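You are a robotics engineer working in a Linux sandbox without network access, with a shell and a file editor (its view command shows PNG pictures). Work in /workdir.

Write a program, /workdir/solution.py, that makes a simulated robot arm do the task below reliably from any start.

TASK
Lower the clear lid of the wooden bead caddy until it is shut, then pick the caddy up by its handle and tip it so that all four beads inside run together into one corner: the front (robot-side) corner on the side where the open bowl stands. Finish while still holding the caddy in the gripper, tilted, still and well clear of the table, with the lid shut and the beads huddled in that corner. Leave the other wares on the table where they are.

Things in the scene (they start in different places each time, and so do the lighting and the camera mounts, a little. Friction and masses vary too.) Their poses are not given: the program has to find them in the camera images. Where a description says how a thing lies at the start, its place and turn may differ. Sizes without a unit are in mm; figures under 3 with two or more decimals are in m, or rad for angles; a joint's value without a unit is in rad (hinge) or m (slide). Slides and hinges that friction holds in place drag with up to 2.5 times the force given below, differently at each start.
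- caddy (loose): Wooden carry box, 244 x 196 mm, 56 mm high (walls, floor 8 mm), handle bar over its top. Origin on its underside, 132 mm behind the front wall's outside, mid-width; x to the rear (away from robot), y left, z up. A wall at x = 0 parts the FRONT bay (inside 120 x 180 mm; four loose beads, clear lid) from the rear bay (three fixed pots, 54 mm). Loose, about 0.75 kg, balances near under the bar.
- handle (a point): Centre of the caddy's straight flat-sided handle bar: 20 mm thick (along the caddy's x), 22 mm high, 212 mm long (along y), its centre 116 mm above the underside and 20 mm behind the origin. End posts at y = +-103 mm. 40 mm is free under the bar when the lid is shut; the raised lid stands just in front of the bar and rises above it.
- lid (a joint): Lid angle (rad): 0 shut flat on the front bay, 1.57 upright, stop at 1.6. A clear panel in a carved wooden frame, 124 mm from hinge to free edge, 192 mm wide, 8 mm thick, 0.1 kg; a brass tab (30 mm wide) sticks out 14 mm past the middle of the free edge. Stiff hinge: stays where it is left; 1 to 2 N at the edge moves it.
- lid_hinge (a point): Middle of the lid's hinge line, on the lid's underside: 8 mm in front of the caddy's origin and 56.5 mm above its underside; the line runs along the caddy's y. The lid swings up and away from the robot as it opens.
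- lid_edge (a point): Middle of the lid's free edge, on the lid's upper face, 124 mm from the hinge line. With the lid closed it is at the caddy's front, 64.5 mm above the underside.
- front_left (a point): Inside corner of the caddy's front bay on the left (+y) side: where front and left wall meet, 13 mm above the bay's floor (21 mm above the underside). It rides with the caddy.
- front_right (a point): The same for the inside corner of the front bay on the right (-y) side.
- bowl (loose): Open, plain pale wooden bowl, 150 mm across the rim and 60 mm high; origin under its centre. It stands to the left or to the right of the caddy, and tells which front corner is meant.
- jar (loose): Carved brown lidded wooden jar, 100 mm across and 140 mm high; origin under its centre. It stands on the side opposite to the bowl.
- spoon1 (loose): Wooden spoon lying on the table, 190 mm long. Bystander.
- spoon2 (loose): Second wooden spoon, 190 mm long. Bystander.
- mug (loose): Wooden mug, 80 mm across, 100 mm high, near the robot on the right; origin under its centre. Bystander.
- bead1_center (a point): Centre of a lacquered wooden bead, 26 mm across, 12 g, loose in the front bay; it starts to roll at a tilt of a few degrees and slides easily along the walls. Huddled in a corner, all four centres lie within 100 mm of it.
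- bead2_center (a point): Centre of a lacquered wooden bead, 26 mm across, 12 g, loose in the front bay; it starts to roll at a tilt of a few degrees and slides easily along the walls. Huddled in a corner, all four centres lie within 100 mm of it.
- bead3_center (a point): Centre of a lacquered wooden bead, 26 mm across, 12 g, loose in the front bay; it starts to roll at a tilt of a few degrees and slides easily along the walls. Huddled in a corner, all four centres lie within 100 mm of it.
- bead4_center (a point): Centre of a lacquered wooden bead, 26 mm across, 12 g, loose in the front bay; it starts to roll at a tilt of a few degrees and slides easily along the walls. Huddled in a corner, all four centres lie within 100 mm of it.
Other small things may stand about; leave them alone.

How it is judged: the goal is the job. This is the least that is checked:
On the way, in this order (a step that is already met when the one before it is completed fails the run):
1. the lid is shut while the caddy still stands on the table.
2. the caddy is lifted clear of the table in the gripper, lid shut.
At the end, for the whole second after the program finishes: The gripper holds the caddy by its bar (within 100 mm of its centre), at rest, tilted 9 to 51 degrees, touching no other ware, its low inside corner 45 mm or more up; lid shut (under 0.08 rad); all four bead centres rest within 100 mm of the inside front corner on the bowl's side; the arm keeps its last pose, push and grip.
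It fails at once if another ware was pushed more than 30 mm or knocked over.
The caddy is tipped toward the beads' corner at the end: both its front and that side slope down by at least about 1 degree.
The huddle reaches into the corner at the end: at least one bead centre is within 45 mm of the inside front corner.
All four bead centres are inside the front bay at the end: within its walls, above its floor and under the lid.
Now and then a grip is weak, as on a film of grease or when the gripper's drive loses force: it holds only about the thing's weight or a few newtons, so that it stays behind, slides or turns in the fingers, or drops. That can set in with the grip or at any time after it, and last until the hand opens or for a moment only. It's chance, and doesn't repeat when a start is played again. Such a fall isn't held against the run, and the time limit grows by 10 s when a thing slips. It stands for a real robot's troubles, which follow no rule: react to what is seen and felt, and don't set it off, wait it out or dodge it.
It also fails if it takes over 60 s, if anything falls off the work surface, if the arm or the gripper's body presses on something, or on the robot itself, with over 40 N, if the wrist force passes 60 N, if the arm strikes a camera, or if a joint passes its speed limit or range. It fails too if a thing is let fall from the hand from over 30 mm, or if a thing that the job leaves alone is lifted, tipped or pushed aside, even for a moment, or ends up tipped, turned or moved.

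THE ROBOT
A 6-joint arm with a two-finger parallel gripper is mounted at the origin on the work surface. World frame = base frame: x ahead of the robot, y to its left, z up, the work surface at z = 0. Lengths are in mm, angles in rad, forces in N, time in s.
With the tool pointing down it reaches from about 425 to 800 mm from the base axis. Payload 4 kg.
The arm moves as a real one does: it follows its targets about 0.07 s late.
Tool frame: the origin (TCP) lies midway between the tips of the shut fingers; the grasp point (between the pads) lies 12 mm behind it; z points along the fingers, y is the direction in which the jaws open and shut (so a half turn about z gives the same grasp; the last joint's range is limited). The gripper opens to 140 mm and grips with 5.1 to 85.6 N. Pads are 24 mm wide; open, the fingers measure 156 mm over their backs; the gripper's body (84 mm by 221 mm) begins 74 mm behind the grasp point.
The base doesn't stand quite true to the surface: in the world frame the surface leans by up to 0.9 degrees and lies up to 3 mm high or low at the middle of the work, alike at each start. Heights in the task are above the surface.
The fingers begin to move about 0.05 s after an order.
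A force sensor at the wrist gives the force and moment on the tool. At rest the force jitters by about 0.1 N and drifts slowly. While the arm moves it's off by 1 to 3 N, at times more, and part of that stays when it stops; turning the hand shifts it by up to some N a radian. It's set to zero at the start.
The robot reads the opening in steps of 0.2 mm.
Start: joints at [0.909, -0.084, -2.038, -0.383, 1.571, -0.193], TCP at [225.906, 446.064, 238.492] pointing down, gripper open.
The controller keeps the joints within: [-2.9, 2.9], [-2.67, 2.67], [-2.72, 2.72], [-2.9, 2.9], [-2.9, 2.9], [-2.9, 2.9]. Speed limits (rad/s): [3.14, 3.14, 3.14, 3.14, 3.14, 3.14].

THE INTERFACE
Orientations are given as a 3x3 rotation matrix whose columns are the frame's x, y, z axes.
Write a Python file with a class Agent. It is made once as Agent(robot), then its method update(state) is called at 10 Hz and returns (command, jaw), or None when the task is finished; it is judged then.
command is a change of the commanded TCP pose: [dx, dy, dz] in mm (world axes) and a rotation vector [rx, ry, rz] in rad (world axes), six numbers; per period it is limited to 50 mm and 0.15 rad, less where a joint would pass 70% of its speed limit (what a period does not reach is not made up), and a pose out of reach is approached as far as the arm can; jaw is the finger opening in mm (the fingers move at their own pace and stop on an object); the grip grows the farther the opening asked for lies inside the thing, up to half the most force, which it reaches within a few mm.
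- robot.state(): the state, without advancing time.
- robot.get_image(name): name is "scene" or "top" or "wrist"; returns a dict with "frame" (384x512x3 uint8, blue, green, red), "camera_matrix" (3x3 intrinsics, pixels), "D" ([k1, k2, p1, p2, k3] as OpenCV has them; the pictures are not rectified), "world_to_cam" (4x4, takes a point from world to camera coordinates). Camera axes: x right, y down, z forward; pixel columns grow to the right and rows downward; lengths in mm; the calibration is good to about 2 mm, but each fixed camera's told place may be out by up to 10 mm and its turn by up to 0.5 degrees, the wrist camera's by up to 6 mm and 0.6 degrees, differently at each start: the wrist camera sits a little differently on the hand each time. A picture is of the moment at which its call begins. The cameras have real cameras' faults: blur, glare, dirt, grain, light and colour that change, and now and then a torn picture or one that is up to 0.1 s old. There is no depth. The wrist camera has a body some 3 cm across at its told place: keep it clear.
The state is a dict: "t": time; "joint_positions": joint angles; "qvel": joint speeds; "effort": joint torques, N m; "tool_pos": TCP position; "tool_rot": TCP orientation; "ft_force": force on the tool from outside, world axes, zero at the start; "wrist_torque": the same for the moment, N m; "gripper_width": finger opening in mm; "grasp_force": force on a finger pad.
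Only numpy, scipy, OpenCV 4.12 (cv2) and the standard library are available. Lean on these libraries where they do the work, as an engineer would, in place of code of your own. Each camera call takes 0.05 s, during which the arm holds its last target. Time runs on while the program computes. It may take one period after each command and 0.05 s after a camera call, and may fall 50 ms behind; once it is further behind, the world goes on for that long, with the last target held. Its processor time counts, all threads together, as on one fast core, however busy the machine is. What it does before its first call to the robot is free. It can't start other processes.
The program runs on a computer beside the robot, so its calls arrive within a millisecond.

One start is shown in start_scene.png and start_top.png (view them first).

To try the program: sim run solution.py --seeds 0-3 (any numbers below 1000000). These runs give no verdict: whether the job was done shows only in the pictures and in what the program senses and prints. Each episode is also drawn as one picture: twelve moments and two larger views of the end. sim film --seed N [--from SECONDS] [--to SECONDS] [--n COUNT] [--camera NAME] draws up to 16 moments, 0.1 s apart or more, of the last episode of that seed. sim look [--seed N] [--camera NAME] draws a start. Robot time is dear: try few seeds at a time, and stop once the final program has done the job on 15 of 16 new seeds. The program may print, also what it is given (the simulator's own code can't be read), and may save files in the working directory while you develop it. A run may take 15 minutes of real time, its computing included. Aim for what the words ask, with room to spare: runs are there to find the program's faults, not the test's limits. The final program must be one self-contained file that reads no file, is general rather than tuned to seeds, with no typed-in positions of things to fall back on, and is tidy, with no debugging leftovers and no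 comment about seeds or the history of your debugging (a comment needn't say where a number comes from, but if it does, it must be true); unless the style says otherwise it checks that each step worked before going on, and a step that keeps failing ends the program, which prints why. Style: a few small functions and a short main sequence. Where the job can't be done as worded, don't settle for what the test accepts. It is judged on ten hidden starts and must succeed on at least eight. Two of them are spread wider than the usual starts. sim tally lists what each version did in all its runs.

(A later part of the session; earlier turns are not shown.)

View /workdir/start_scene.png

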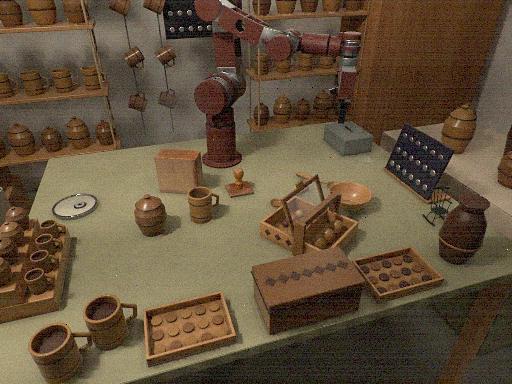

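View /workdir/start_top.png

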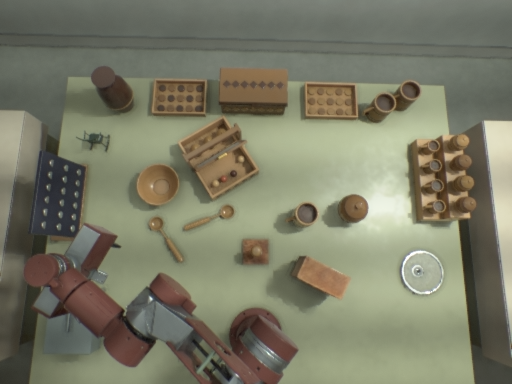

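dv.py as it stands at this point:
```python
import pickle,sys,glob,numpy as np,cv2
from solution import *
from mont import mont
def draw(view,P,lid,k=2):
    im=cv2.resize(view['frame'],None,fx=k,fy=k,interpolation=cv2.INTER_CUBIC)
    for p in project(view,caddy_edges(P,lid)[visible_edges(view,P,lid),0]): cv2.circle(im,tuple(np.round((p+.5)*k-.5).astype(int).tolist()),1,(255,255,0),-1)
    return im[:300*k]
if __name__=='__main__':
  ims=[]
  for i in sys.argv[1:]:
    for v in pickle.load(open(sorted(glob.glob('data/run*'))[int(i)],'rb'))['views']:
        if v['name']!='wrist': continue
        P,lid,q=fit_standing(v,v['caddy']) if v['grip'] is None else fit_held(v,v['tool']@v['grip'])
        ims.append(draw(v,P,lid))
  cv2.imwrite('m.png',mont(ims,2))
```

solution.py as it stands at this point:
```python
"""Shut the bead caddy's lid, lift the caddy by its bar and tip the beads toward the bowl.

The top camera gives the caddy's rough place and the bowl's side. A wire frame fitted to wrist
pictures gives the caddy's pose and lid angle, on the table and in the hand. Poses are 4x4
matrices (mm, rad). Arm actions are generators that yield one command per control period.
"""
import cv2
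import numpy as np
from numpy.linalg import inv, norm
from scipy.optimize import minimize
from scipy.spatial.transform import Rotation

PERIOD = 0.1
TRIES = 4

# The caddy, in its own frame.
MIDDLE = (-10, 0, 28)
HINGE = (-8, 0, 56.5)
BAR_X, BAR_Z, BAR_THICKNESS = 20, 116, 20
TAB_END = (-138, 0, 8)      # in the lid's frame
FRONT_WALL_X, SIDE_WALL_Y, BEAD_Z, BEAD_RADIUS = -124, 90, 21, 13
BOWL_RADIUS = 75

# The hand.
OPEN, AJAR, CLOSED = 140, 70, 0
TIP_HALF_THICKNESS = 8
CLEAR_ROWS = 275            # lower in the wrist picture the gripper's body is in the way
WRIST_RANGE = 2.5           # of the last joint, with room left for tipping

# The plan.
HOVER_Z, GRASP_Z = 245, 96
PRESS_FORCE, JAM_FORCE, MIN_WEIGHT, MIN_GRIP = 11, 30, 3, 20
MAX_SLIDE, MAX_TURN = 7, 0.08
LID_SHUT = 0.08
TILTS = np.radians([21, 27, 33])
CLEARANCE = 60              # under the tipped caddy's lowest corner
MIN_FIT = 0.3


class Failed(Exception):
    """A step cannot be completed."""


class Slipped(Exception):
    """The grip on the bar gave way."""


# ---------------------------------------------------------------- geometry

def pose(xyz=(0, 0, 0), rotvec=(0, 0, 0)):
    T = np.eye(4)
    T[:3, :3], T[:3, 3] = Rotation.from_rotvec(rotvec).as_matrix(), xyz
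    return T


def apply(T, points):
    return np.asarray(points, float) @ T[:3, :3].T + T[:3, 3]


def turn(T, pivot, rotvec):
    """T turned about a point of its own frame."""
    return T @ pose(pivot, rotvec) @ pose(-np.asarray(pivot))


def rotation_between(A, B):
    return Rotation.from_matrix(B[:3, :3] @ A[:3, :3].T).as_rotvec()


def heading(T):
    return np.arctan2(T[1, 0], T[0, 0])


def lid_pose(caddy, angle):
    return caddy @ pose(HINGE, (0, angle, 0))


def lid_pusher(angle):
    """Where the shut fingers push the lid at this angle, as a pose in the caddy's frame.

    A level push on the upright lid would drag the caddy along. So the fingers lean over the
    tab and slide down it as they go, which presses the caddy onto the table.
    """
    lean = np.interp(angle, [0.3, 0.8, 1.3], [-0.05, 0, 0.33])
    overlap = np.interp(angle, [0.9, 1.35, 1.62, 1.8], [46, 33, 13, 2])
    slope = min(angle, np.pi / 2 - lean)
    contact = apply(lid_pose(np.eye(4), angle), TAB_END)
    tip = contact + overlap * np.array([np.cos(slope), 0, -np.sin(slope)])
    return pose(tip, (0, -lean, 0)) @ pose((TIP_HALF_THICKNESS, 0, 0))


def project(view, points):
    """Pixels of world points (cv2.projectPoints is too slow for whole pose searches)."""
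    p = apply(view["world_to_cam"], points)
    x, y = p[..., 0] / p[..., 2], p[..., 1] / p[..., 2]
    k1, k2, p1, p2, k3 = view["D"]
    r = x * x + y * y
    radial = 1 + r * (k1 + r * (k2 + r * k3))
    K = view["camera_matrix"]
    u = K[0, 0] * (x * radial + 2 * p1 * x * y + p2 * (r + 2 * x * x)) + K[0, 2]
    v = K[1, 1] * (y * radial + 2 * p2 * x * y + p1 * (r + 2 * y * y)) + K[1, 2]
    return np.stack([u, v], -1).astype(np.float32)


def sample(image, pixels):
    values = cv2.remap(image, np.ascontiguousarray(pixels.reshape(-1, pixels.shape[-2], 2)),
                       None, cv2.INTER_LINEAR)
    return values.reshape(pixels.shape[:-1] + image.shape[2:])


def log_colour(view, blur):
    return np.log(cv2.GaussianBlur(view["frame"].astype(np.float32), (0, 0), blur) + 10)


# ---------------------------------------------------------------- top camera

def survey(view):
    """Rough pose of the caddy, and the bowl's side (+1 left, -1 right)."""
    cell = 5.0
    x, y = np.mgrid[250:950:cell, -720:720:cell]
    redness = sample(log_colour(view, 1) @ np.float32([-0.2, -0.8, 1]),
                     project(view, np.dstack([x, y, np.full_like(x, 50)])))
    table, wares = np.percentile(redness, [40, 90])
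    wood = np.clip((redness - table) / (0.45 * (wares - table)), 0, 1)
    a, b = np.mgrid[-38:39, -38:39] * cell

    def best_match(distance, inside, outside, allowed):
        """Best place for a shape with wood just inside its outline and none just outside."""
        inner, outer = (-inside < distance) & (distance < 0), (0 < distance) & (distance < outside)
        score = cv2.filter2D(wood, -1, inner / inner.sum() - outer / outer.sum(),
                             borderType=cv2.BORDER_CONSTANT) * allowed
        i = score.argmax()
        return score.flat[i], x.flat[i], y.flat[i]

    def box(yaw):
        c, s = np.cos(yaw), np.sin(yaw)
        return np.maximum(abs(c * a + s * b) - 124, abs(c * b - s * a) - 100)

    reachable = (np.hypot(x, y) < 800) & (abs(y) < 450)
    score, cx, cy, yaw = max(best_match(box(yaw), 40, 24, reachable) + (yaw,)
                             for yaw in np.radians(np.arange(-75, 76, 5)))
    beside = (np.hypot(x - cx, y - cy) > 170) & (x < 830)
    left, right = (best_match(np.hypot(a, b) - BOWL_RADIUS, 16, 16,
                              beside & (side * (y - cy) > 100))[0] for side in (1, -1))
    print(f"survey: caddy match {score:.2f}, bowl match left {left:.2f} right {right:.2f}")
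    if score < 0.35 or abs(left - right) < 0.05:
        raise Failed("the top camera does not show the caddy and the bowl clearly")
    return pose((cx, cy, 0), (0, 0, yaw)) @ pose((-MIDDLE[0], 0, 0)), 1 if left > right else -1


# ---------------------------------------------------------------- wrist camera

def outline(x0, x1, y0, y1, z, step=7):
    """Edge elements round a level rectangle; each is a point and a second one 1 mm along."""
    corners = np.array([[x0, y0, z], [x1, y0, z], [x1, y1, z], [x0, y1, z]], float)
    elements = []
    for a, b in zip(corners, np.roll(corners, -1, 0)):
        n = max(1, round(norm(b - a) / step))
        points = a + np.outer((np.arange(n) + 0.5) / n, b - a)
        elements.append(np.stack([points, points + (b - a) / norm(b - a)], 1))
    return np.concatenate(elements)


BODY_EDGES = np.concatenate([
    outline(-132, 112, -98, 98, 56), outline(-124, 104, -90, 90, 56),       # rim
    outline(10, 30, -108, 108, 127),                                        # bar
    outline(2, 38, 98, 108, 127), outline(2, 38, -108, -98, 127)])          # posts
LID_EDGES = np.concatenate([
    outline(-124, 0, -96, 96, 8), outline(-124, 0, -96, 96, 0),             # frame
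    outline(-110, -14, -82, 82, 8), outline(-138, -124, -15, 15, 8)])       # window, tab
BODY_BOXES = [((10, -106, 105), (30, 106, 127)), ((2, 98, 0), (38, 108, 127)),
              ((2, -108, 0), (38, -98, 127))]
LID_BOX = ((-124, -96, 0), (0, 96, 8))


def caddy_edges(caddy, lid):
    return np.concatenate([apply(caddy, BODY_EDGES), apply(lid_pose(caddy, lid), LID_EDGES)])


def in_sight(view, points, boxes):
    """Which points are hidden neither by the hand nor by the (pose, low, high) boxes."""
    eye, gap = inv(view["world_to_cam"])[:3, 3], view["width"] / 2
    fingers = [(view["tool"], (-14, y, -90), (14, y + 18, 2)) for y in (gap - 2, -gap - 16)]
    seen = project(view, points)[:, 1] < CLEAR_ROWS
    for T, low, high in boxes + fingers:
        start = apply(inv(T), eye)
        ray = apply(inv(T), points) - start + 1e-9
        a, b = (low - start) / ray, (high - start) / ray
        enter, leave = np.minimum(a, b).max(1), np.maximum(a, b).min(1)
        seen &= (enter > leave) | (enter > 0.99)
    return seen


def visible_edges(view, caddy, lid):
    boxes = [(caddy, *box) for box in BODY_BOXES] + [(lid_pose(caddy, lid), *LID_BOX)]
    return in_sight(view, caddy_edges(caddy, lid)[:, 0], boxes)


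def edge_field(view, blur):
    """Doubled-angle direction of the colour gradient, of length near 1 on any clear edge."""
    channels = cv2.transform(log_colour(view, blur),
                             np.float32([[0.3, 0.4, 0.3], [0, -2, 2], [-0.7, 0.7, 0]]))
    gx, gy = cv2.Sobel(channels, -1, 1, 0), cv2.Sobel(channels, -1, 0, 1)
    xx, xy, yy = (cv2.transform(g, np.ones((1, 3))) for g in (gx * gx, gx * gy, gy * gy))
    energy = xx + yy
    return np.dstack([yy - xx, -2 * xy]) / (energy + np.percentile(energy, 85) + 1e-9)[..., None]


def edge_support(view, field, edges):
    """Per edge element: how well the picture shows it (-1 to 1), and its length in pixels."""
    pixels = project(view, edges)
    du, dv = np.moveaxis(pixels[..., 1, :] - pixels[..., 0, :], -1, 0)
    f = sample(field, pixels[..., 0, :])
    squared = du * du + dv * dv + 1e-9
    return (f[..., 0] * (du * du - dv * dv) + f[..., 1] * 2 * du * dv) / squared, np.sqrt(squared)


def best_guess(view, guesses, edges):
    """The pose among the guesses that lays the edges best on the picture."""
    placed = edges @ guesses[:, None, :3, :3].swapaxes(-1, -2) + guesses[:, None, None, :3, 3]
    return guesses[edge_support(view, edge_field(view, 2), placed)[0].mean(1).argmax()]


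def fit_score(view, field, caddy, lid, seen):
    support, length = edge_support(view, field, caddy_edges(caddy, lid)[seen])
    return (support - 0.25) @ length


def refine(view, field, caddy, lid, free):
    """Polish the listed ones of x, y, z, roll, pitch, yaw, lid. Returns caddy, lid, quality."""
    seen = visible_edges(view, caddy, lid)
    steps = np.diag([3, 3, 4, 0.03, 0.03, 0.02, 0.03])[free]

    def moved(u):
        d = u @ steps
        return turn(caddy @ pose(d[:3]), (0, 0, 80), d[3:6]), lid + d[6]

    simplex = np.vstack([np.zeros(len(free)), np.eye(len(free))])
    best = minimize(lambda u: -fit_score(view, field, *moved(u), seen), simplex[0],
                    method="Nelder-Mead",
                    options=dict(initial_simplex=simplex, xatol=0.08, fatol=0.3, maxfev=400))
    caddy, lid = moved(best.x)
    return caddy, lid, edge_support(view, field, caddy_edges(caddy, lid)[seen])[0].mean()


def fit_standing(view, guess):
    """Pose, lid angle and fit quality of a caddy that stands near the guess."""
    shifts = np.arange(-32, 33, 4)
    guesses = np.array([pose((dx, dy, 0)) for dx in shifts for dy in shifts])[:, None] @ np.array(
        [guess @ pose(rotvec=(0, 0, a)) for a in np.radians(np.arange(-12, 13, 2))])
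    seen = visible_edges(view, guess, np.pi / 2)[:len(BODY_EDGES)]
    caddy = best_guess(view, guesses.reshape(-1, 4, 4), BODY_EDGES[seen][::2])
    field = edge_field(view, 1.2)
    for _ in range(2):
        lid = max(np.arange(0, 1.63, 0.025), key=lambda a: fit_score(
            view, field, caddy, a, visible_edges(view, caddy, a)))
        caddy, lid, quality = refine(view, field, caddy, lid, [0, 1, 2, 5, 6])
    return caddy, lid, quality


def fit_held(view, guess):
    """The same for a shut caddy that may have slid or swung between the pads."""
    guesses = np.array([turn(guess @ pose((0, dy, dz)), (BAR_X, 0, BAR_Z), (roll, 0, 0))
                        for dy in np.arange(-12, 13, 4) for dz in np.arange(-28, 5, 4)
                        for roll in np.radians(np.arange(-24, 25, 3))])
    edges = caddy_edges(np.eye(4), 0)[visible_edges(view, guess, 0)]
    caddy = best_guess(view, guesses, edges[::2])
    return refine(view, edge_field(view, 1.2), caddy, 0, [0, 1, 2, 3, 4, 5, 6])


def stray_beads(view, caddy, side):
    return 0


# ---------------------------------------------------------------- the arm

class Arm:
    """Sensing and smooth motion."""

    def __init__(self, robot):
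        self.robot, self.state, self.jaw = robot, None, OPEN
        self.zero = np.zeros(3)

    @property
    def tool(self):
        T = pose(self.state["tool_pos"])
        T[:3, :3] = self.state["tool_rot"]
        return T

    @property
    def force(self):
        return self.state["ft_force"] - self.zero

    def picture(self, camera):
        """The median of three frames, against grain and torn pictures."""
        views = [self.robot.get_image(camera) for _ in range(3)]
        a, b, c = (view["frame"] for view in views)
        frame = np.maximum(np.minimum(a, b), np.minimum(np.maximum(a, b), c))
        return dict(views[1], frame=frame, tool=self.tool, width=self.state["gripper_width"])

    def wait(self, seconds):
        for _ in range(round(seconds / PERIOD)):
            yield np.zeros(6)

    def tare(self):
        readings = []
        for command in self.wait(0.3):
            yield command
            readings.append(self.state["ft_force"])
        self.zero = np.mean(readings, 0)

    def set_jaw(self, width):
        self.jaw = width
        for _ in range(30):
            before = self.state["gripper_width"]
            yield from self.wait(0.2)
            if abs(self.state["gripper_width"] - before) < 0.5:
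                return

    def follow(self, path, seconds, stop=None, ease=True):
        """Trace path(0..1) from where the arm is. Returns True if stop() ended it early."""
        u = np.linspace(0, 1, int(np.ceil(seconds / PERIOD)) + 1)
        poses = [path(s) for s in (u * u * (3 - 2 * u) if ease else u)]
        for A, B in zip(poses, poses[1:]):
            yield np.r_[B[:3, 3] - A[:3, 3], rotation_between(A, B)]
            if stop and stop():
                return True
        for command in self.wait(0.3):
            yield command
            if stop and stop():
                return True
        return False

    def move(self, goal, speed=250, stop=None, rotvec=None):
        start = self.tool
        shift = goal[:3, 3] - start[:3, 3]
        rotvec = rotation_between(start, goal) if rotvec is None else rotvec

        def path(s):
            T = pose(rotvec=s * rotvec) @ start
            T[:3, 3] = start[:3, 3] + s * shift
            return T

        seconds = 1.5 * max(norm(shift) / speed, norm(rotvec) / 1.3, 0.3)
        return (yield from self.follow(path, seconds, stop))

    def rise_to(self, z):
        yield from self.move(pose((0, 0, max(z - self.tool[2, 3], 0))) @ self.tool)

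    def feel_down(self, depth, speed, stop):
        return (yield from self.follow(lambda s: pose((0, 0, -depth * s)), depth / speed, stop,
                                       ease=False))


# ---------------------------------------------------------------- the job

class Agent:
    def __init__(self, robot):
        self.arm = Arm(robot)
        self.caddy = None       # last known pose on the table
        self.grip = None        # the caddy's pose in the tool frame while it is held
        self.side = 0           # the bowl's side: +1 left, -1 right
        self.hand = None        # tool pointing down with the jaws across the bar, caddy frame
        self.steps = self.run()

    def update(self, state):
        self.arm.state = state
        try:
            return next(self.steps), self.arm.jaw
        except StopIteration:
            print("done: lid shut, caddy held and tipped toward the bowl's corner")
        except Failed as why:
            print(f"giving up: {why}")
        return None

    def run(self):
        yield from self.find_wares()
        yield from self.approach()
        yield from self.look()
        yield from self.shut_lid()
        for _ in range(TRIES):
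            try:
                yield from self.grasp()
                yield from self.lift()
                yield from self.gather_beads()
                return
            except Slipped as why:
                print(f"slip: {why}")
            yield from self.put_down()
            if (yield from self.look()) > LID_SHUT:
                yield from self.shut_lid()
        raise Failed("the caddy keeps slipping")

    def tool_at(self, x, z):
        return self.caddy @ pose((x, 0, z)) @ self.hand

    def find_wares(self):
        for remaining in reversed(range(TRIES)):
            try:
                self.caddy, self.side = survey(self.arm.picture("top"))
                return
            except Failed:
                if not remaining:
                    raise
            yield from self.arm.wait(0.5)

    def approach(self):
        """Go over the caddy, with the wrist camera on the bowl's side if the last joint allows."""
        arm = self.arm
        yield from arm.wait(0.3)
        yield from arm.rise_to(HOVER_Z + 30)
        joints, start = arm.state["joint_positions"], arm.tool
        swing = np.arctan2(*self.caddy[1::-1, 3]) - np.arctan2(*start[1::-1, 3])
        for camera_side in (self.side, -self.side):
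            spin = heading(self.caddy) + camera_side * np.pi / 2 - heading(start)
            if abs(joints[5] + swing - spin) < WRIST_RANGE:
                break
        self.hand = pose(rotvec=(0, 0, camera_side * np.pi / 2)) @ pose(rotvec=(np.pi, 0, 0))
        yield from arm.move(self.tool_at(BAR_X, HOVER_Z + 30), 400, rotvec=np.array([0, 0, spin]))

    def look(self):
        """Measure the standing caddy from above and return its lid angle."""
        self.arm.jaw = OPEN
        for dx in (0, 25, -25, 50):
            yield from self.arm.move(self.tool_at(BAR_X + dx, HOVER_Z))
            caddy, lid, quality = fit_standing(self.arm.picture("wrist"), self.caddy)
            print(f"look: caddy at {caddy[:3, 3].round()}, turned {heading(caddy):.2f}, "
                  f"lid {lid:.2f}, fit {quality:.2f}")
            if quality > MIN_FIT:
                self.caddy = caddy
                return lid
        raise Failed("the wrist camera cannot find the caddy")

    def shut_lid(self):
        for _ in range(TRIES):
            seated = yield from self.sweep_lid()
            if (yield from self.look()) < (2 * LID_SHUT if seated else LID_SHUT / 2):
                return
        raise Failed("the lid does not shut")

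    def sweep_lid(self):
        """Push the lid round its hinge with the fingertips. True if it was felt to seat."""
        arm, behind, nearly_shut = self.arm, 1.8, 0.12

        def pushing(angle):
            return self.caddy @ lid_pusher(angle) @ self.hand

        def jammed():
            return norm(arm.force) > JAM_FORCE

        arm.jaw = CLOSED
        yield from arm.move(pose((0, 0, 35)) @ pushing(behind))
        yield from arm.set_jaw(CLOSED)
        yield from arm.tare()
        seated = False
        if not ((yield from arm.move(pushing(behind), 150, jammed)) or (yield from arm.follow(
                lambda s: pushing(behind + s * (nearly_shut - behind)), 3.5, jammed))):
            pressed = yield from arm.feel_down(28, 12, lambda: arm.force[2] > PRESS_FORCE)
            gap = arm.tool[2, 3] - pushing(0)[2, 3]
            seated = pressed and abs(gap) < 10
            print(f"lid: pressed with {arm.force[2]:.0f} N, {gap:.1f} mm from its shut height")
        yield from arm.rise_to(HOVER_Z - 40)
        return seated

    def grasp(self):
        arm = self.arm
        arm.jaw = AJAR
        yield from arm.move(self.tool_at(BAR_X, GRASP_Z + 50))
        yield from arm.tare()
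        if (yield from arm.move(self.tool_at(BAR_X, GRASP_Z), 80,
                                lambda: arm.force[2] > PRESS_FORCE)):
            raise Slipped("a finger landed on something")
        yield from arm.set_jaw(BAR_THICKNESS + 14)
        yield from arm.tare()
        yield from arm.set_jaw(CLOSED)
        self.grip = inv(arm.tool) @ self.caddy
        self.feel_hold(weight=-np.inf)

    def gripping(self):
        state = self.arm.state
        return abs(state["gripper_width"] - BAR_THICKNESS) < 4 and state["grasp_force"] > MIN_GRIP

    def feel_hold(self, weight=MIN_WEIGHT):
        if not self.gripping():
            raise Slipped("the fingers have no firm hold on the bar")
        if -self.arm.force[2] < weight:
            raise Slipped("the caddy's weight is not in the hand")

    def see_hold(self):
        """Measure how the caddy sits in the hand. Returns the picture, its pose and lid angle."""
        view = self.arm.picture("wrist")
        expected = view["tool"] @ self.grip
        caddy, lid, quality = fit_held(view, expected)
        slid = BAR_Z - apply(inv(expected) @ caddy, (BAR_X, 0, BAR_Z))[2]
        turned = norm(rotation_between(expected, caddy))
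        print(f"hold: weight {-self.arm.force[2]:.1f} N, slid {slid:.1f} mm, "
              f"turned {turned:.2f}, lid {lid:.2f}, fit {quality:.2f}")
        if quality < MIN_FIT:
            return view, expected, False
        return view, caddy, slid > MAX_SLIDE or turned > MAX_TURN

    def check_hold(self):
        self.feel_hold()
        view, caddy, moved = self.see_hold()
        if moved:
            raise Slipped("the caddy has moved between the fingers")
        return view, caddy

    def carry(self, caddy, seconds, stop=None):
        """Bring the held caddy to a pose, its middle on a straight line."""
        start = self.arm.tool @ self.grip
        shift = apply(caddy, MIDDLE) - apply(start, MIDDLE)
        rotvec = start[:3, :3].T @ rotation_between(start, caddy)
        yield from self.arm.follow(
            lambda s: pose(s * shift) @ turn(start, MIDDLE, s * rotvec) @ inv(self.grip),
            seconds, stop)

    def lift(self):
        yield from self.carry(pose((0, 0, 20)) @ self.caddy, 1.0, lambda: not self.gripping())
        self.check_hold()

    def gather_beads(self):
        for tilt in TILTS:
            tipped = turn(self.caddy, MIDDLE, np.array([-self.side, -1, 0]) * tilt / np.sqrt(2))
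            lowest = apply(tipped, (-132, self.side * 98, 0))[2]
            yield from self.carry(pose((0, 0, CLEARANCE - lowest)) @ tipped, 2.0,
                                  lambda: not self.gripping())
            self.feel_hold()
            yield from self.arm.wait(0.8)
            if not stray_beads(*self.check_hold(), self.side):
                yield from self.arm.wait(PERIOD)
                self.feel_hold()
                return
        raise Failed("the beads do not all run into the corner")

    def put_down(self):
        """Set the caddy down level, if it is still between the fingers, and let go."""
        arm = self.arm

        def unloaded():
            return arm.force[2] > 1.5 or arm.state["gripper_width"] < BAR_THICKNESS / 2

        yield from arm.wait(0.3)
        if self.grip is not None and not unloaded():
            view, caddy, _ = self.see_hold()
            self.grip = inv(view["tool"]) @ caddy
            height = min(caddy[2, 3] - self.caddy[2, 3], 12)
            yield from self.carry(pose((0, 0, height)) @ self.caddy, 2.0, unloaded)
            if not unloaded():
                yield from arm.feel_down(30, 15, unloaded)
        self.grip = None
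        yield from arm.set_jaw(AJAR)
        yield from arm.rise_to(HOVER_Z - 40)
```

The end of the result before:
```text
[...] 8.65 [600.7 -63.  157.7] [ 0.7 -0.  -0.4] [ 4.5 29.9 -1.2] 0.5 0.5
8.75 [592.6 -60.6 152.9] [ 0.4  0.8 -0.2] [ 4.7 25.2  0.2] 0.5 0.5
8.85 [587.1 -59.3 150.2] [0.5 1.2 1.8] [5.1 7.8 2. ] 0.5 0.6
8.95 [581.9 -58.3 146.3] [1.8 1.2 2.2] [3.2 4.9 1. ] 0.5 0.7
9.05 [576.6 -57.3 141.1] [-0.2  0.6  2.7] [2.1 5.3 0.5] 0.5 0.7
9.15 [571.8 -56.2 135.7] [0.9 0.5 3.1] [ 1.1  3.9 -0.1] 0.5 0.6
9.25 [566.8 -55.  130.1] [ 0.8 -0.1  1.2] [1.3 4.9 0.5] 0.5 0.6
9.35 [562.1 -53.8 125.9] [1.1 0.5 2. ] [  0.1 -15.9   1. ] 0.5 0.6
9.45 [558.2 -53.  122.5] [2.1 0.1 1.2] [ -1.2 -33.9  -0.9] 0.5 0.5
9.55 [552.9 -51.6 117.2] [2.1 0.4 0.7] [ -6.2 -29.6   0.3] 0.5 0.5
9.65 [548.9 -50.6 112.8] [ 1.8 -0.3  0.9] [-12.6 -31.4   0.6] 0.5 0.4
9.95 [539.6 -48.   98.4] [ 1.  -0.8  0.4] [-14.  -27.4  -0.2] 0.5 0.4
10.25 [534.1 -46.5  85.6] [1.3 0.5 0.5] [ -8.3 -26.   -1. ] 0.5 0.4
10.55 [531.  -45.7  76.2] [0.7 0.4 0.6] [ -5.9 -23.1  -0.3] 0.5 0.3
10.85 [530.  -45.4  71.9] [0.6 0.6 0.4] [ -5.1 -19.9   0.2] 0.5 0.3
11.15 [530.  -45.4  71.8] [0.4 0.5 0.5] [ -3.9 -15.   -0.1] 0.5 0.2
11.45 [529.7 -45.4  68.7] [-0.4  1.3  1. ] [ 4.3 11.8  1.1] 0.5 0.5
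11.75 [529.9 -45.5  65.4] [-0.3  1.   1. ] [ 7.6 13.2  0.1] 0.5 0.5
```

```bash
cd /workdir; python3 - <<'E'
s=open('solution.py').read()
def rep(a,b):
    global s
    assert s.count(a)==1,a
    s=s.replace(a,b)
def between(a,b,new):
    global s
    i=s.index(a); j=s.index(b,i) if b else len(s); s=s[:i]+new+s[j:]
rep("[0.3, 0.8, 1.3], [-0.05, 0, 0.33]","[0.2, 1.35], [0, 0.33]")
rep("[0.9, 1.35, 1.62, 1.8], [46, 33, 13, 2]","[0.5, 0.9, 1.35, 1.62, 1.8], [52, 44, 32, 13, 2]")
rep("3.5, jammed","4.5, jammed")
rep("from scipy.spatial.transform","from scipy.spatial import KDTree\nfrom scipy.spatial.transform")
between("def visible_edges","def edge_field",'''def edge_weights(view, caddy, lid):
    """0 for hidden edge elements; those that crowd one spot of the picture share their weight."""
    boxes = [(caddy, *box) for box in BODY_BOXES] + [(lid_pose(caddy, lid), *LID_BOX)]
    points = caddy_edges(caddy, lid)[:, 0]
    seen = in_sight(view, points, boxes)
    pixels = project(view, points[seen])
    weights = np.zeros(len(points))
    weights[seen] = 1 / KDTree(pixels).query_ball_point(pixels, 3.5, return_length=True)
    return weights


''')
between("def edge_support","def fit_standing",'''def edge_support(view, field, edges):
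    """How well the picture shows each edge element, from -1 to 1."""
    pixels = project(view, edges)
    du, dv = np.moveaxis(pixels[..., 1, :] - pixels[..., 0, :], -1, 0)
    f = sample(field, pixels[..., 0, :])
    return (f[..., 0] * (du * du - dv * dv) + f[..., 1] * 2 * du * dv) / (du * du + dv * dv + 1e-9)


def best_guess(view, guesses, edges):
    """The pose among the guesses that lays the edges best on the picture."""
    placed = edges @ guesses[:, None, :3, :3].swapaxes(-1, -2) + guesses[:, None, None, :3, 3]
    return guesses[edge_support(view, edge_field(view, 2), placed).mean(1).argmax()]


def fit_quality(view, field, caddy, lid, weights):
    return np.average(edge_support(view, field, caddy_edges(caddy, lid)), weights=weights + 1e-9)


def refine(view, field, caddy, lid, free):
    """Polish the listed ones of x, y, z, roll, pitch, yaw, lid. Returns caddy, lid, quality."""
    weights = edge_weights(view, caddy, lid)
    steps = np.diag([3, 3, 4, 0.03, 0.03, 0.02, 0.03])[free]

    def moved(u):
        d = u @ steps
        return turn(caddy @ pose(d[:3]), (0, 0, 80), d[3:6]), lid + d[6]

    simplex = np.vstack([np.zeros(len(free)), np.eye(len(free))])
    best = minimize(lambda u: -fit_quality(view, field, *moved(u), weights), simplex[0],
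                    method="Nelder-Mead",
                    options=dict(initial_simplex=simplex, xatol=0.08, fatol=1e-3, maxfev=400))
    return *moved(best.x), -best.fun


''')
between("    seen = visible_edges(view, guess, np.pi","def fit_held",'''    seen = edge_weights(view, guess, np.pi / 2)[:len(BODY_EDGES)] > 0
    caddy = best_guess(view, guesses.reshape(-1, 4, 4), BODY_EDGES[seen][::2])
    field = edge_field(view, 1.2)
    raised = max(np.arange(0.1, 1.63, 0.025), key=lambda lid: fit_quality(
        view, field, caddy, lid, edge_weights(view, caddy, lid)))
    return max((refine(view, field, caddy, lid, [0, 1, 2, 5, 6]) for lid in (0, raised)),
               key=lambda fit: fit[2])


''')
rep("[visible_edges(view, guess, 0)]","[edge_weights(view, guess, 0) > 0]")
rep("    outline(-124, 0, -96, 96, 8), outline(-124, 0, -96, 96, 0),             # frame","    outline(-124, 0, -96, 96, 8), outline(-124, 0, -96, 96, 0),             # frame")
between("def stray_beads","# ---------------------------------------------------------------- the arm",'''def find_beads(view, caddy):
    """The four most bead-like discs behind the shut lid: (x, y) in the caddy and clarity."""
    x, y = np.mgrid[-114:-13:2, -80:81:2].reshape(2, -1)
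    centres = apply(caddy, np.c_[x, y, np.full(len(x), BEAD_Z)])
    eye = inv(view["world_to_cam"])[:3, 3]
    ray = (centres - eye) / norm(centres - eye, axis=1, keepdims=True)
    across = np.cross(ray, caddy[:3, 0])
    across /= norm(across, axis=1, keepdims=True)
    phase = np.linspace(0, 2 * np.pi, 24, endpoint=False)[:, None, None] + [[-0.02], [0.02]]
    rims = centres[:, None, None] + BEAD_RADIUS * (
        np.cos(phase) * across[:, None, None] + np.sin(phase) * np.cross(ray, across)[:, None, None])
    clarity = edge_support(view, edge_field(view, 1.5, 50), rims).mean(1)
    beads = []
    for _ in range(4):
        i = clarity.argmax()
        beads.append((x[i], y[i], clarity[i]))
        clarity[np.hypot(x - x[i], y - y[i]) < 1.7 * BEAD_RADIUS] = -1
    return np.array(beads)


def stray_beads(view, caddy, side):
    print(find_beads(view, caddy).round(2).tolist())
    return 0


''')
rep("def edge_field(view, blur):","def edge_field(view, blur, faint=85):")
rep("np.percentile(energy, 85)","np.percentile(energy, faint)")
open('solution.py','w').write(s)
E
sed -i 's/\[visible_edges(view,P,lid),0\]/[edge_weights(view,P,lid)>0,0]/' dv.py
cat > ev.py <<'E'
import pickle,sys,glob,time,numpy as np
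from solution import *
np.set_printoptions(suppress=True,precision=2,linewidth=200)
rng=np.random.default_rng(0)
for f in sorted(glob.glob('data/run*'))[int(sys.argv[1]):]:
    print(f)
    for v in pickle.load(open(f,'rb'))['views']:
        if v['name']!='wrist': continue
        t=time.time()
        if v['grip'] is None:
            P,lid,q=fit_standing(v,v['caddy']); dt=time.time()-t
            F=edge_field(v,1.2)
            alt=refine(v,F,P,0,[0,1,2,5,6]) if lid>.3 else refine(v,F,P,max(np.arange(.3,1.63,.025),key=lambda a:fit_quality(v,F,P,a,edge_weights(v,P,a))),[0,1,2,5,6])
            bad=fit_standing(v,P@pose((70,40,0),(0,0,.1)))[2]
            print(' stand',P[:3,3],'%.3f lid %.2f q %.2f  alt lid %.2f q %.2f  wrong %.2f  %.2fs'%(heading(P),lid,q,alt[1],alt[2],bad,dt))
        else:
            P,lid,q=fit_held(v,v['tool']@v['grip']); D=inv(v['tool']@v['grip'])@P
            print(' held',apply(D,(20,0,116)),rotation_between(np.eye(4),D),'lid %.2f q %.2f'%(lid,q),find_beads(v,P).round(2).tolist(),round(time.time()-t,2))
E
python3 ev.py 0
```

```text
data/run_1799221494558.pkl
 stand [604.3  -49.25   0.75] -0.305 lid 1.60 q 0.64  alt lid -0.11 q 0.49  wrong 0.17  0.87s
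 stand [590.36 -45.64   2.17] -0.298 lid -0.01 q 0.60  alt lid 0.64 q 0.51  wrong 0.15  0.68s
 held [ 18.38   0.79 114.74] [-0.01 -0.01 -0.  ] lid -0.00 q 0.73 [[-84.0, 56.0, 0.85], [-60.0, 18.0, 0.8], [-58.0, -58.0, 0.66], [-90.0, -24.0, 0.6]] 0.36
 held [ 18.26  -0.42 113.48] [ 0.   -0.01 -0.  ] lid -0.00 q 0.65 [[-114.0, -32.0, 0.8], [-114.0, -6.0, 0.71], [-92.0, -74.0, 0.68], [-110.0, -56.0, 0.5]] 0.37
data/run_1799221694349.pkl
 stand [604.3  -49.25   0.75] -0.305 lid 1.60 q 0.64  alt lid -0.11 q 0.49  wrong 0.17  0.78s
 stand [605.08 -50.33   3.14] -0.301 lid -0.01 q 0.60  alt lid 1.61 q 0.57  wrong 0.16  0.71s
 stand [606.7  -51.04   3.08] -0.303 lid -0.01 q 0.58  alt lid 1.60 q 0.57  wrong 0.18  0.76s
 held [ 17.86   0.64 114.23] [-0.   -0.01  0.  ] lid -0.00 q 0.68 [[-84.0, 56.0, 0.92], [-58.0, 18.0, 0.82], [-90.0, -24.0, 0.76], [-58.0, -58.0, 0.65]] 0.34
 held [ 18.31  -0.34 112.9 ] [ 0.01 -0.01 -0.  ] lid -0.00 q 0.63 [[-114.0, -34.0, 0.89], [-114.0, -6.0, 0.7], [-92.0, -74.0, 0.67], [-114.0, -62.0, 0.6]] 0.38
data/run_1799221747708.pkl
 stand [618.09 -67.46  -3.31] -0.242 lid 1.53 q 0.57  alt lid 0.02 q 0.40  wrong 0.17  0.71s
 stand [619.78 -66.98  -1.63] -0.242 lid -0.01 q 0.57  alt lid 1.60 q 0.47  wrong 0.14  0.52s
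 held [ 19.44   1.83 114.03] [-0.01 -0.02  0.  ] lid 0.02 q 0.59 [[-64.0, 66.0, 0.61], [-42.0, 14.0, 0.39], [-86.0, -16.0, 0.38], [-22.0, -64.0, 0.38]] 0.31
 held [ 19.42   1.83 114.21] [-0.   -0.01 -0.  ] lid 0.01 q 0.63 [[-86.0, 76.0, 0.49], [-112.0, 24.0, 0.46], [-18.0, -62.0, 0.42], [-46.0, 74.0, 0.32]] 0.26
```

```bash
cd /workdir; cat > ev2.py <<'E'
import pickle,sys,glob,time,numpy as np
from solution import *
np.set_printoptions(suppress=True,precision=2,linewidth=200)
nb=len(BODY_EDGES); sizes=np.cumsum([nb]+[len(outline(-124, 0, -96, 96, 8))]*2+[len(outline(-110, -14, -82, 82, 8))])
V=[v for f in sorted(glob.glob('data/run*')) for v in pickle.load(open(f,'rb'))['views'] if v['name']=='wrist' and v['grip'] is None]
for v in V:
    P,lid,q=fit_standing(v,v['caddy']); F=edge_field(v,1.2); out=''
    for l in (0,1.6,max(np.arange(.3,1.5,.025),key=lambda a:fit_quality(v,F,P,a,edge_weights(v,P,a)))):
        Q,l,q=refine(v,F,P,l,[0,1,2,5,6]); w=edge_weights(v,Q,l); s=edge_support(v,F,caddy_edges(Q,l))
        out+=' | lid %.2f sum %3.0f '%(l,(s-.2)@w)+str(np.array([np.average(a,weights=b+1e-9) for a,b in zip(np.split(s,sizes),np.split(w,sizes))]))
    print(out)
E
python3 ev2.py; python3 dv.py -1
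```

View /workdir/m.png

```text
 | lid -0.11 sum  88 [0.49 0.46 0.44 0.37 0.05] | lid 1.60 sum 138 [0.64 0.57 0.65 0.67 0.8 ] | lid 1.53 sum 151 [0.66 0.63 0.51 0.64 0.67]
 | lid -0.00 sum 127 [0.58 0.63 0.65 0.6  0.67] | lid 1.58 sum 103 [0.53 0.37 0.4  0.52 0.52] | lid 0.64 sum  97 [0.59 0.56 0.14 0.36 0.03]
 | lid -0.11 sum  88 [0.49 0.46 0.44 0.37 0.05] | lid 1.60 sum 138 [0.64 0.57 0.65 0.67 0.8 ] | lid 1.53 sum 151 [0.66 0.63 0.51 0.64 0.67]
 | lid -0.01 sum 124 [0.63 0.62 0.68 0.47 0.65] | lid 1.61 sum 116 [0.56 0.8  0.5  0.39 0.84] | lid 0.59 sum  96 [0.63 0.53 0.14 0.28 0.04]
 | lid -0.01 sum 123 [0.62 0.6  0.64 0.47 0.64] | lid 1.60 sum 114 [0.56 0.8  0.47 0.39 0.84] | lid 0.58 sum  95 [0.61 0.52 0.14 0.29 0.05]
 | lid 0.02 sum  68 [0.53 0.06 0.06 0.47 0.  ] | lid 1.62 sum 119 [0.53 0.73 0.64 0.76 0.62] | lid 1.53 sum 134 [0.54 0.73 0.46 0.75 0.62]
 | lid -0.02 sum 123 [0.53 0.63 0.41 0.72 0.13] | lid 1.60 sum  97 [0.5  0.37 0.46 0.29 0.37] | lid 0.73 sum  75 [ 0.54  0.34 -0.01  0.36  0.14]
```

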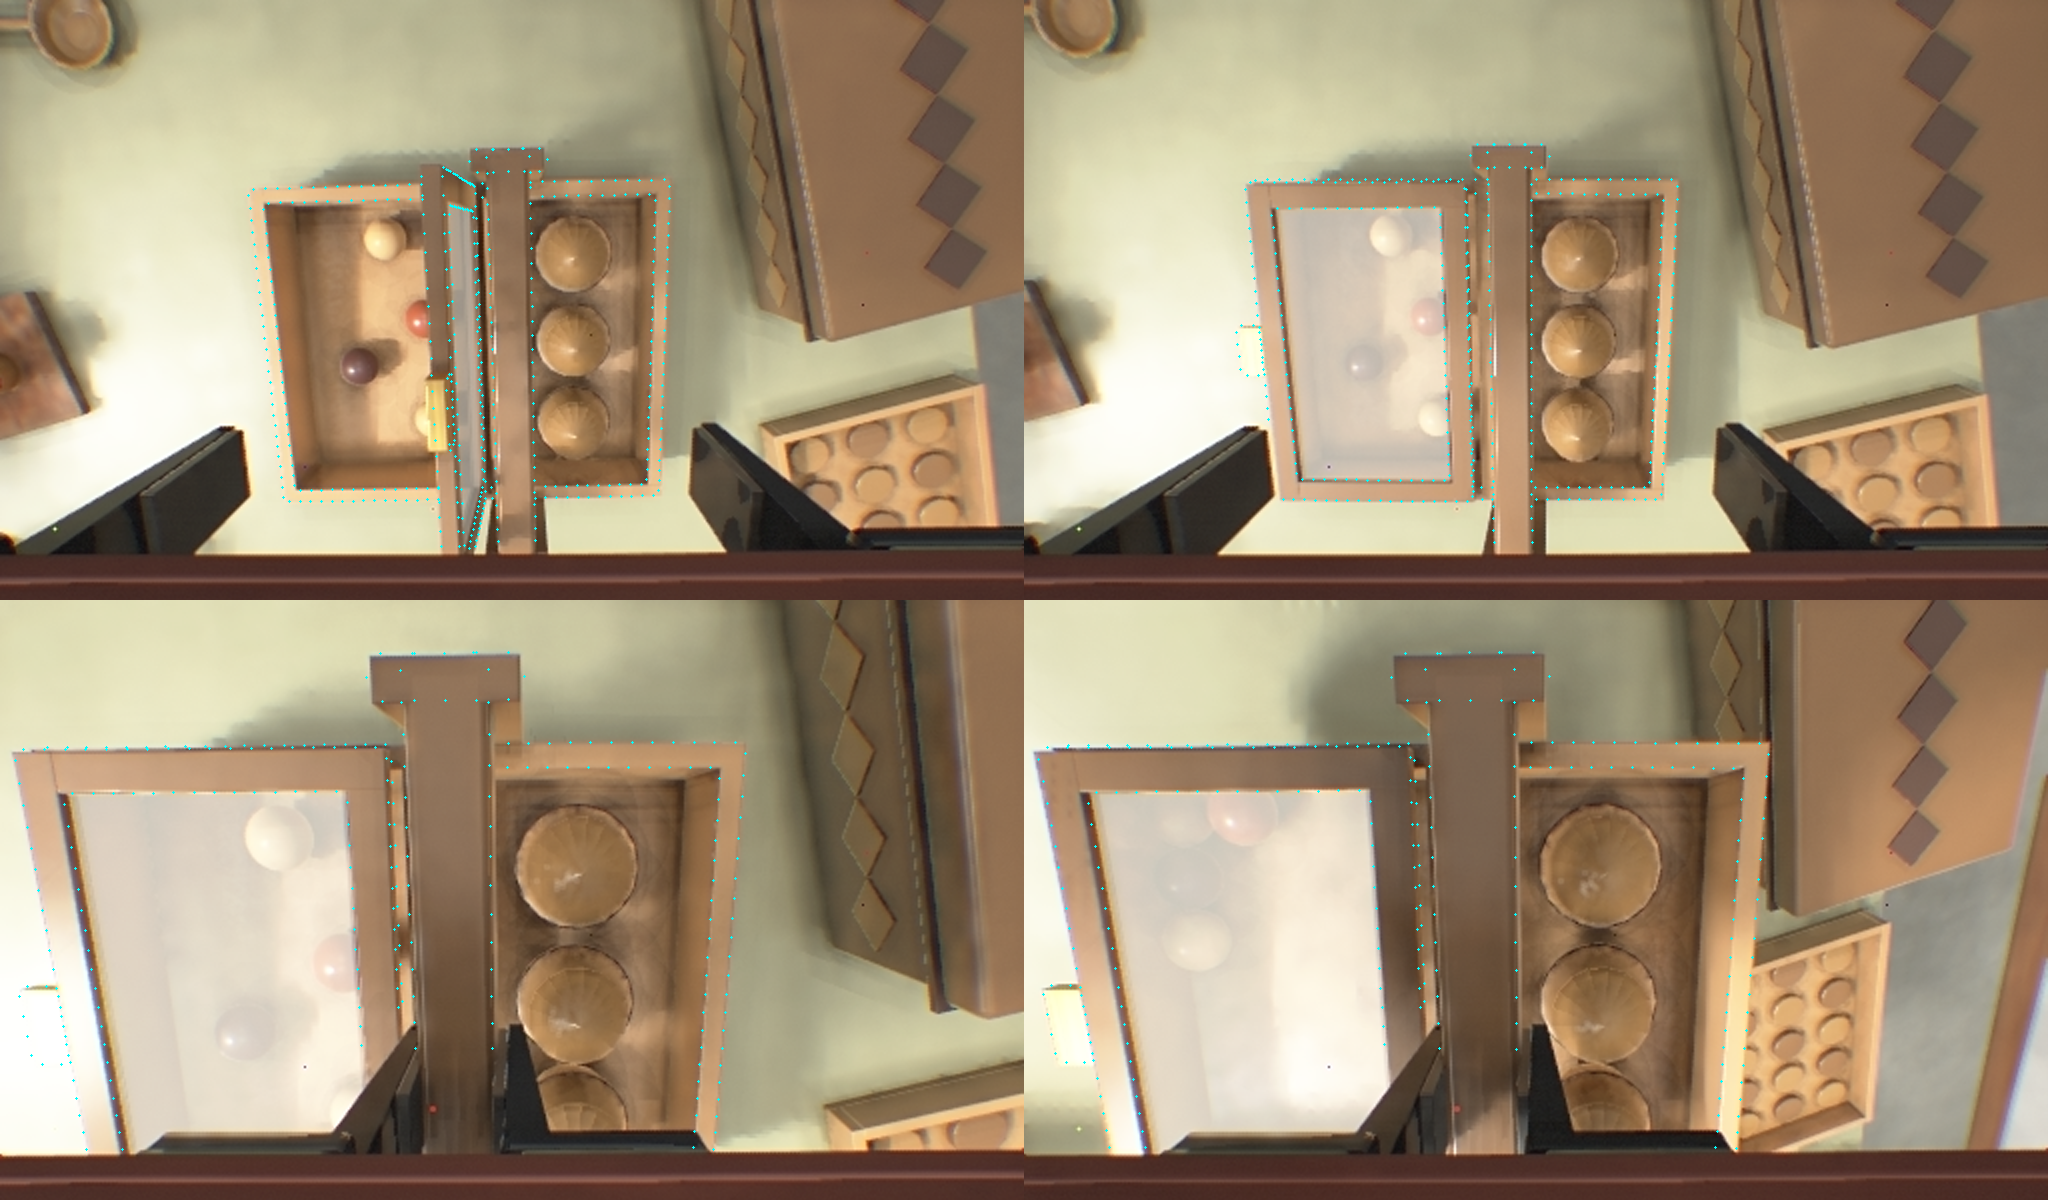

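```bash
cd /workdir; python3 - <<'E'
s=open('solution.py').read()
def rep(a,b):
    global s
    assert s.count(a)==1,a
    s=s.replace(a,b)
def between(a,b,new):
    global s
    i=s.index(a); j=s.index(b,i) if b else len(s); s=s[:i]+new+s[j:]
between("    raised = max(","def fit_held",'''
    def evidence(caddy, lid):
        weights = edge_weights(view, caddy, lid)
        return (fit_quality(view, field, caddy, lid, weights) - 0.25) * weights.sum()

    raised = max(np.arange(0.1, 1.63, 0.025), key=lambda lid: evidence(caddy, lid))
    return max((refine(view, field, caddy, lid, [0, 1, 2, 5, 6]) for lid in (0, raised)),
               key=lambda fit: evidence(*fit[:2]))


''')
rep("HOVER_Z, GRASP_Z = 245, 96","HOVER_X, HOVER_Z = 65, 245  # behind the bar, so that a raised lid is not seen edge-on\nGRASP_Z = 96")
rep("self.tool_at(BAR_X, HOVER_Z + 30), 400, rotvec","self.tool_at(HOVER_X, HOVER_Z + 30), 400,\n                            rotvec")
rep("(0, 25, -25, 50)","(0, 20, -20, -40)")
rep("self.tool_at(BAR_X + dx, HOVER_Z)","self.tool_at(HOVER_X + dx, HOVER_Z)")
rep("""    clarity = edge_support(view, edge_field(view, 1.5, 50), rims).mean(1)
""","""    window = project(view, apply(caddy, outline(-106, -18, -79, 79, 64)[:, 0]))
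    mask = cv2.fillConvexPoly(np.zeros(view["frame"].shape[:2], np.float32),
                              window.round().astype(np.int32), 1)
    field = edge_field(view, 1.5, 40) * mask[..., None]
    clarity = edge_support(view, field, rims).mean(1) * in_sight(view, centres, [])
""")
rep("""        yield from arm.move(self.tool_at(BAR_X, GRASP_Z + 50))
""","""        yield from arm.move(self.tool_at(BAR_X, GRASP_Z + 55))
""")
open('solution.py','w').write(s)
E
python3 ev.py 0 | grep held; cat solution.py tail.py > dev.py; sim run dev.py --seeds 11;sim run dev.py --seeds 40-41; sim run dev.py --seeds 9
```

```text
 held [ 18.38   0.79 114.74] [-0.01 -0.01 -0.  ] lid -0.00 q 0.73 [[-84.0, 56.0, 0.91], [-60.0, 18.0, 0.82], [-58.0, -58.0, 0.7], [-90.0, -24.0, 0.65]] 0.39
 held [ 18.26  -0.42 113.48] [ 0.   -0.01 -0.  ] lid -0.00 q 0.65 [[-114.0, -32.0, 0.83], [-114.0, -6.0, 0.75], [-110.0, -56.0, 0.55], [-92.0, -74.0, 0.55]] 0.4
 held [ 17.86   0.64 114.23] [-0.   -0.01  0.  ] lid -0.00 q 0.68 [[-84.0, 58.0, 0.95], [-58.0, 18.0, 0.83], [-90.0, -24.0, 0.8], [-58.0, -58.0, 0.67]] 0.44
 held [ 18.31  -0.34 112.9 ] [ 0.01 -0.01 -0.  ] lid -0.00 q 0.63 [[-114.0, -34.0, 0.89], [-114.0, -6.0, 0.72], [-114.0, -62.0, 0.63], [-92.0, -74.0, 0.53]] 0.42
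 held [ 19.44   1.83 114.03] [-0.01 -0.02  0.  ] lid 0.02 q 0.59 [[-64.0, 66.0, 0.67], [-86.0, -18.0, 0.49], [-42.0, 14.0, 0.43], [-52.0, -46.0, 0.39]] 0.54
 held [ 19.42   1.83 114.21] [-0.   -0.01 -0.  ] lid 0.01 q 0.63 [[-112.0, 24.0, 0.55], [-86.0, 76.0, 0.45], [-66.0, -40.0, 0.34], [-114.0, 50.0, 0.32]] 0.46
seed 11: ran (27.77 s, 0.62 s of it while the program computed)
  peaks (forces smoothed over 0.04 s; joint_speed as a share of its limit): {'wrist_N': 16.04, 'joint_speed': 0.66}
  printed:
    data/run_1799221908872.pkl
    survey: caddy match 0.70, bowl match left 0.39 right 0.62
    look: caddy at [568. -47.  -0.], turned -0.61, lid 1.41, fit 0.60
    lid: pressed with 15 N, -0.9 mm from its shut height
    look: caddy at [570. -48.  -0.], turned -0.61, lid -0.03, fit 0.54
    hold: weight 7.2 N, slid 0.3 mm, turned 0.02, lid 0.01, fit 0.67
    hold: weight 7.1 N, slid -0.1 mm, turned 0.02, lid -0.04, fit 0.61
    [[-110.0, -34.0, 0.6], [-110.0, -8.0, 0.55], [-90.0, -76.0, 0.54], [-42.0, -44.0, 0.37]]
    done: lid shut, caddy held and tipped toward the bowl's corner
seed 11 drawn, picture: /workdir/pics/film_9_11.png
1 run
seed 40: ran (69.88 s, 1.73 s of it while the program computed)
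  peaks (forces smoothed over 0.04 s; joint_speed as a share of its limit): {'wrist_N': 15.18, 'joint_speed': 0.62}
  printed:
    data/run_1799221972298.pkl
    survey: caddy match 0.74, bowl match left 0.30 right 0.62
    look: caddy at [583. -63.  -3.], turned -0.77, lid 1.22, fit 0.68
    lid: pressed with 13 N, 2.5 mm from its shut height
    look: caddy at [584. -63.  -2.], turned -0.77, lid -0.03, fit 0.59
    hold: weight 7.5 N, slid 9.6 mm, turned 0.04, lid -0.01, fit 0.60
    slip: the caddy has moved between the fingers
    hold: weight 7.5 N, slid 10.3 mm, turned 0.03, lid 0.01, fit 0.60
    look: caddy at [588. -62.  -3.], turned -0.76, lid -0.01, fit 0.59
    hold: weight 7.2 N, slid 14.3 mm, turned 0.04, lid 0.01, fit 0.62
    slip: the caddy has moved between the fingers
    hold: weight 7.4 N, slid 13.9 mm, turned 0.03, lid 0.00, fit 0.62
    look: caddy at [593. -61.  -3.], turned -0.75, lid -0.02, fit 0.59
    hold: weight 7.6 N, slid 10.1 mm, turned 0.03, lid 0.01, fit 0.61
    slip: the caddy has moved between the fingers
    hold: weight 7.4 N, slid 9.7 mm, turned 0.03, lid 0.00, fit 0.61
    look: caddy at [597. -60.  -3.], turned -0.74, lid -0.02, fit 0.60
    hold: weight 7.4 N, slid 10.4 mm, turned 0.03, lid 0.02, fit 0.62
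    slip: the caddy has moved between the fingers
    hold: weight 7.4 N, slid 10.3 mm, turned 0.03, lid 0.02, fit 0.61
    look: caddy at [602. -59.  -2.], turned -0.74, lid -0.02, fit 0.60
    giving up: the caddy keeps slipping
seed 41: ran (26.75 s, 0.5 s of it while the program computed)
  peaks (forces smoothed over 0.04 s; joint_speed as a share of its limit): {'wrist_N': 15.58, 'joint_speed': 0.66}
  printed:
    data/run_1799221972539.pkl
    survey: caddy match 0.59, bowl match left 0.49 right 0.32
    look: caddy at [582. -35.   5.], turned 0.06, lid 1.50, fit 0.62
    lid: pressed with 15 N, -6.7 mm from its shut height
    look: caddy at [584. -35.   5.], turned 0.06, lid -0.03, fit 0.69
    hold: weight 8.3 N, slid 1.7 mm, turned 0.01, lid 0.02, fit 0.67
    hold: weight 8.1 N, slid 1.8 mm, turned 0.01, lid 0.01, fit 0.71
    [[-112.0, 22.0, 0.64], [-88.0, 76.0, 0.53], [-114.0, 76.0, 0.37], [-108.0, 48.0, 0.31]]
    done: lid shut, caddy held and tipped toward the bowl's corner
seed 40 drawn, picture: /workdir/pics/film_11_40.png
seed 41 drawn, picture: /workdir/pics/film_11_41.png
2 run
seed 9: stopped at 60.00 s: out of time (60.0 s, 1.38 s of it while the program computed)
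  peaks (forces smoothed over 0.04 s; joint_speed as a share of its limit): {'wrist_N': 13.73, 'joint_speed': 0.6}
  printed:
    data/run_1799222092502.pkl
    survey: caddy match 0.68, bowl match left 0.71 right 0.30
    look: caddy at [607.  51.   4.], turned 0.54, lid 1.27, fit 0.59
    lid: pressed with 12 N, -4.8 mm from its shut height
    look: caddy at [608.  52.   3.], turned 0.54, lid 0.00, fit 0.59
    hold: weight 7.7 N, slid 11.5 mm, turned 0.02, lid 0.03, fit 0.66
    slip: the caddy has moved between the fingers
    hold: weight 7.7 N, slid 11.2 mm, turned 0.02, lid 0.03, fit 0.66
    look: caddy at [613.  51.   5.], turned 0.54, lid -0.01, fit 0.59
    hold: weight 7.1 N, slid 13.4 mm, turned 0.02, lid 0.02, fit 0.65
    slip: the caddy has moved between the fingers
    hold: weight 7.4 N, slid 12.9 mm, turned 0.02, lid 0.03, fit 0.65
    look: caddy at [617.  50.   5.], turned 0.53, lid -0.01, fit 0.60
    hold: weight 7.3 N, slid 12.0 mm, turned 0.02, lid 0.03, fit 0.65
    slip: the caddy has moved between the fingers
    hold: weight 7.3 N, slid 12.1 mm, turned 0.02, lid 0.03, fit 0.65
    look: caddy at [622.  49.   5.], turned 0.52, lid -0.01, fit 0.60
seed 9 drawn, picture: /workdir/pics/film_12_9.png
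1 run
```

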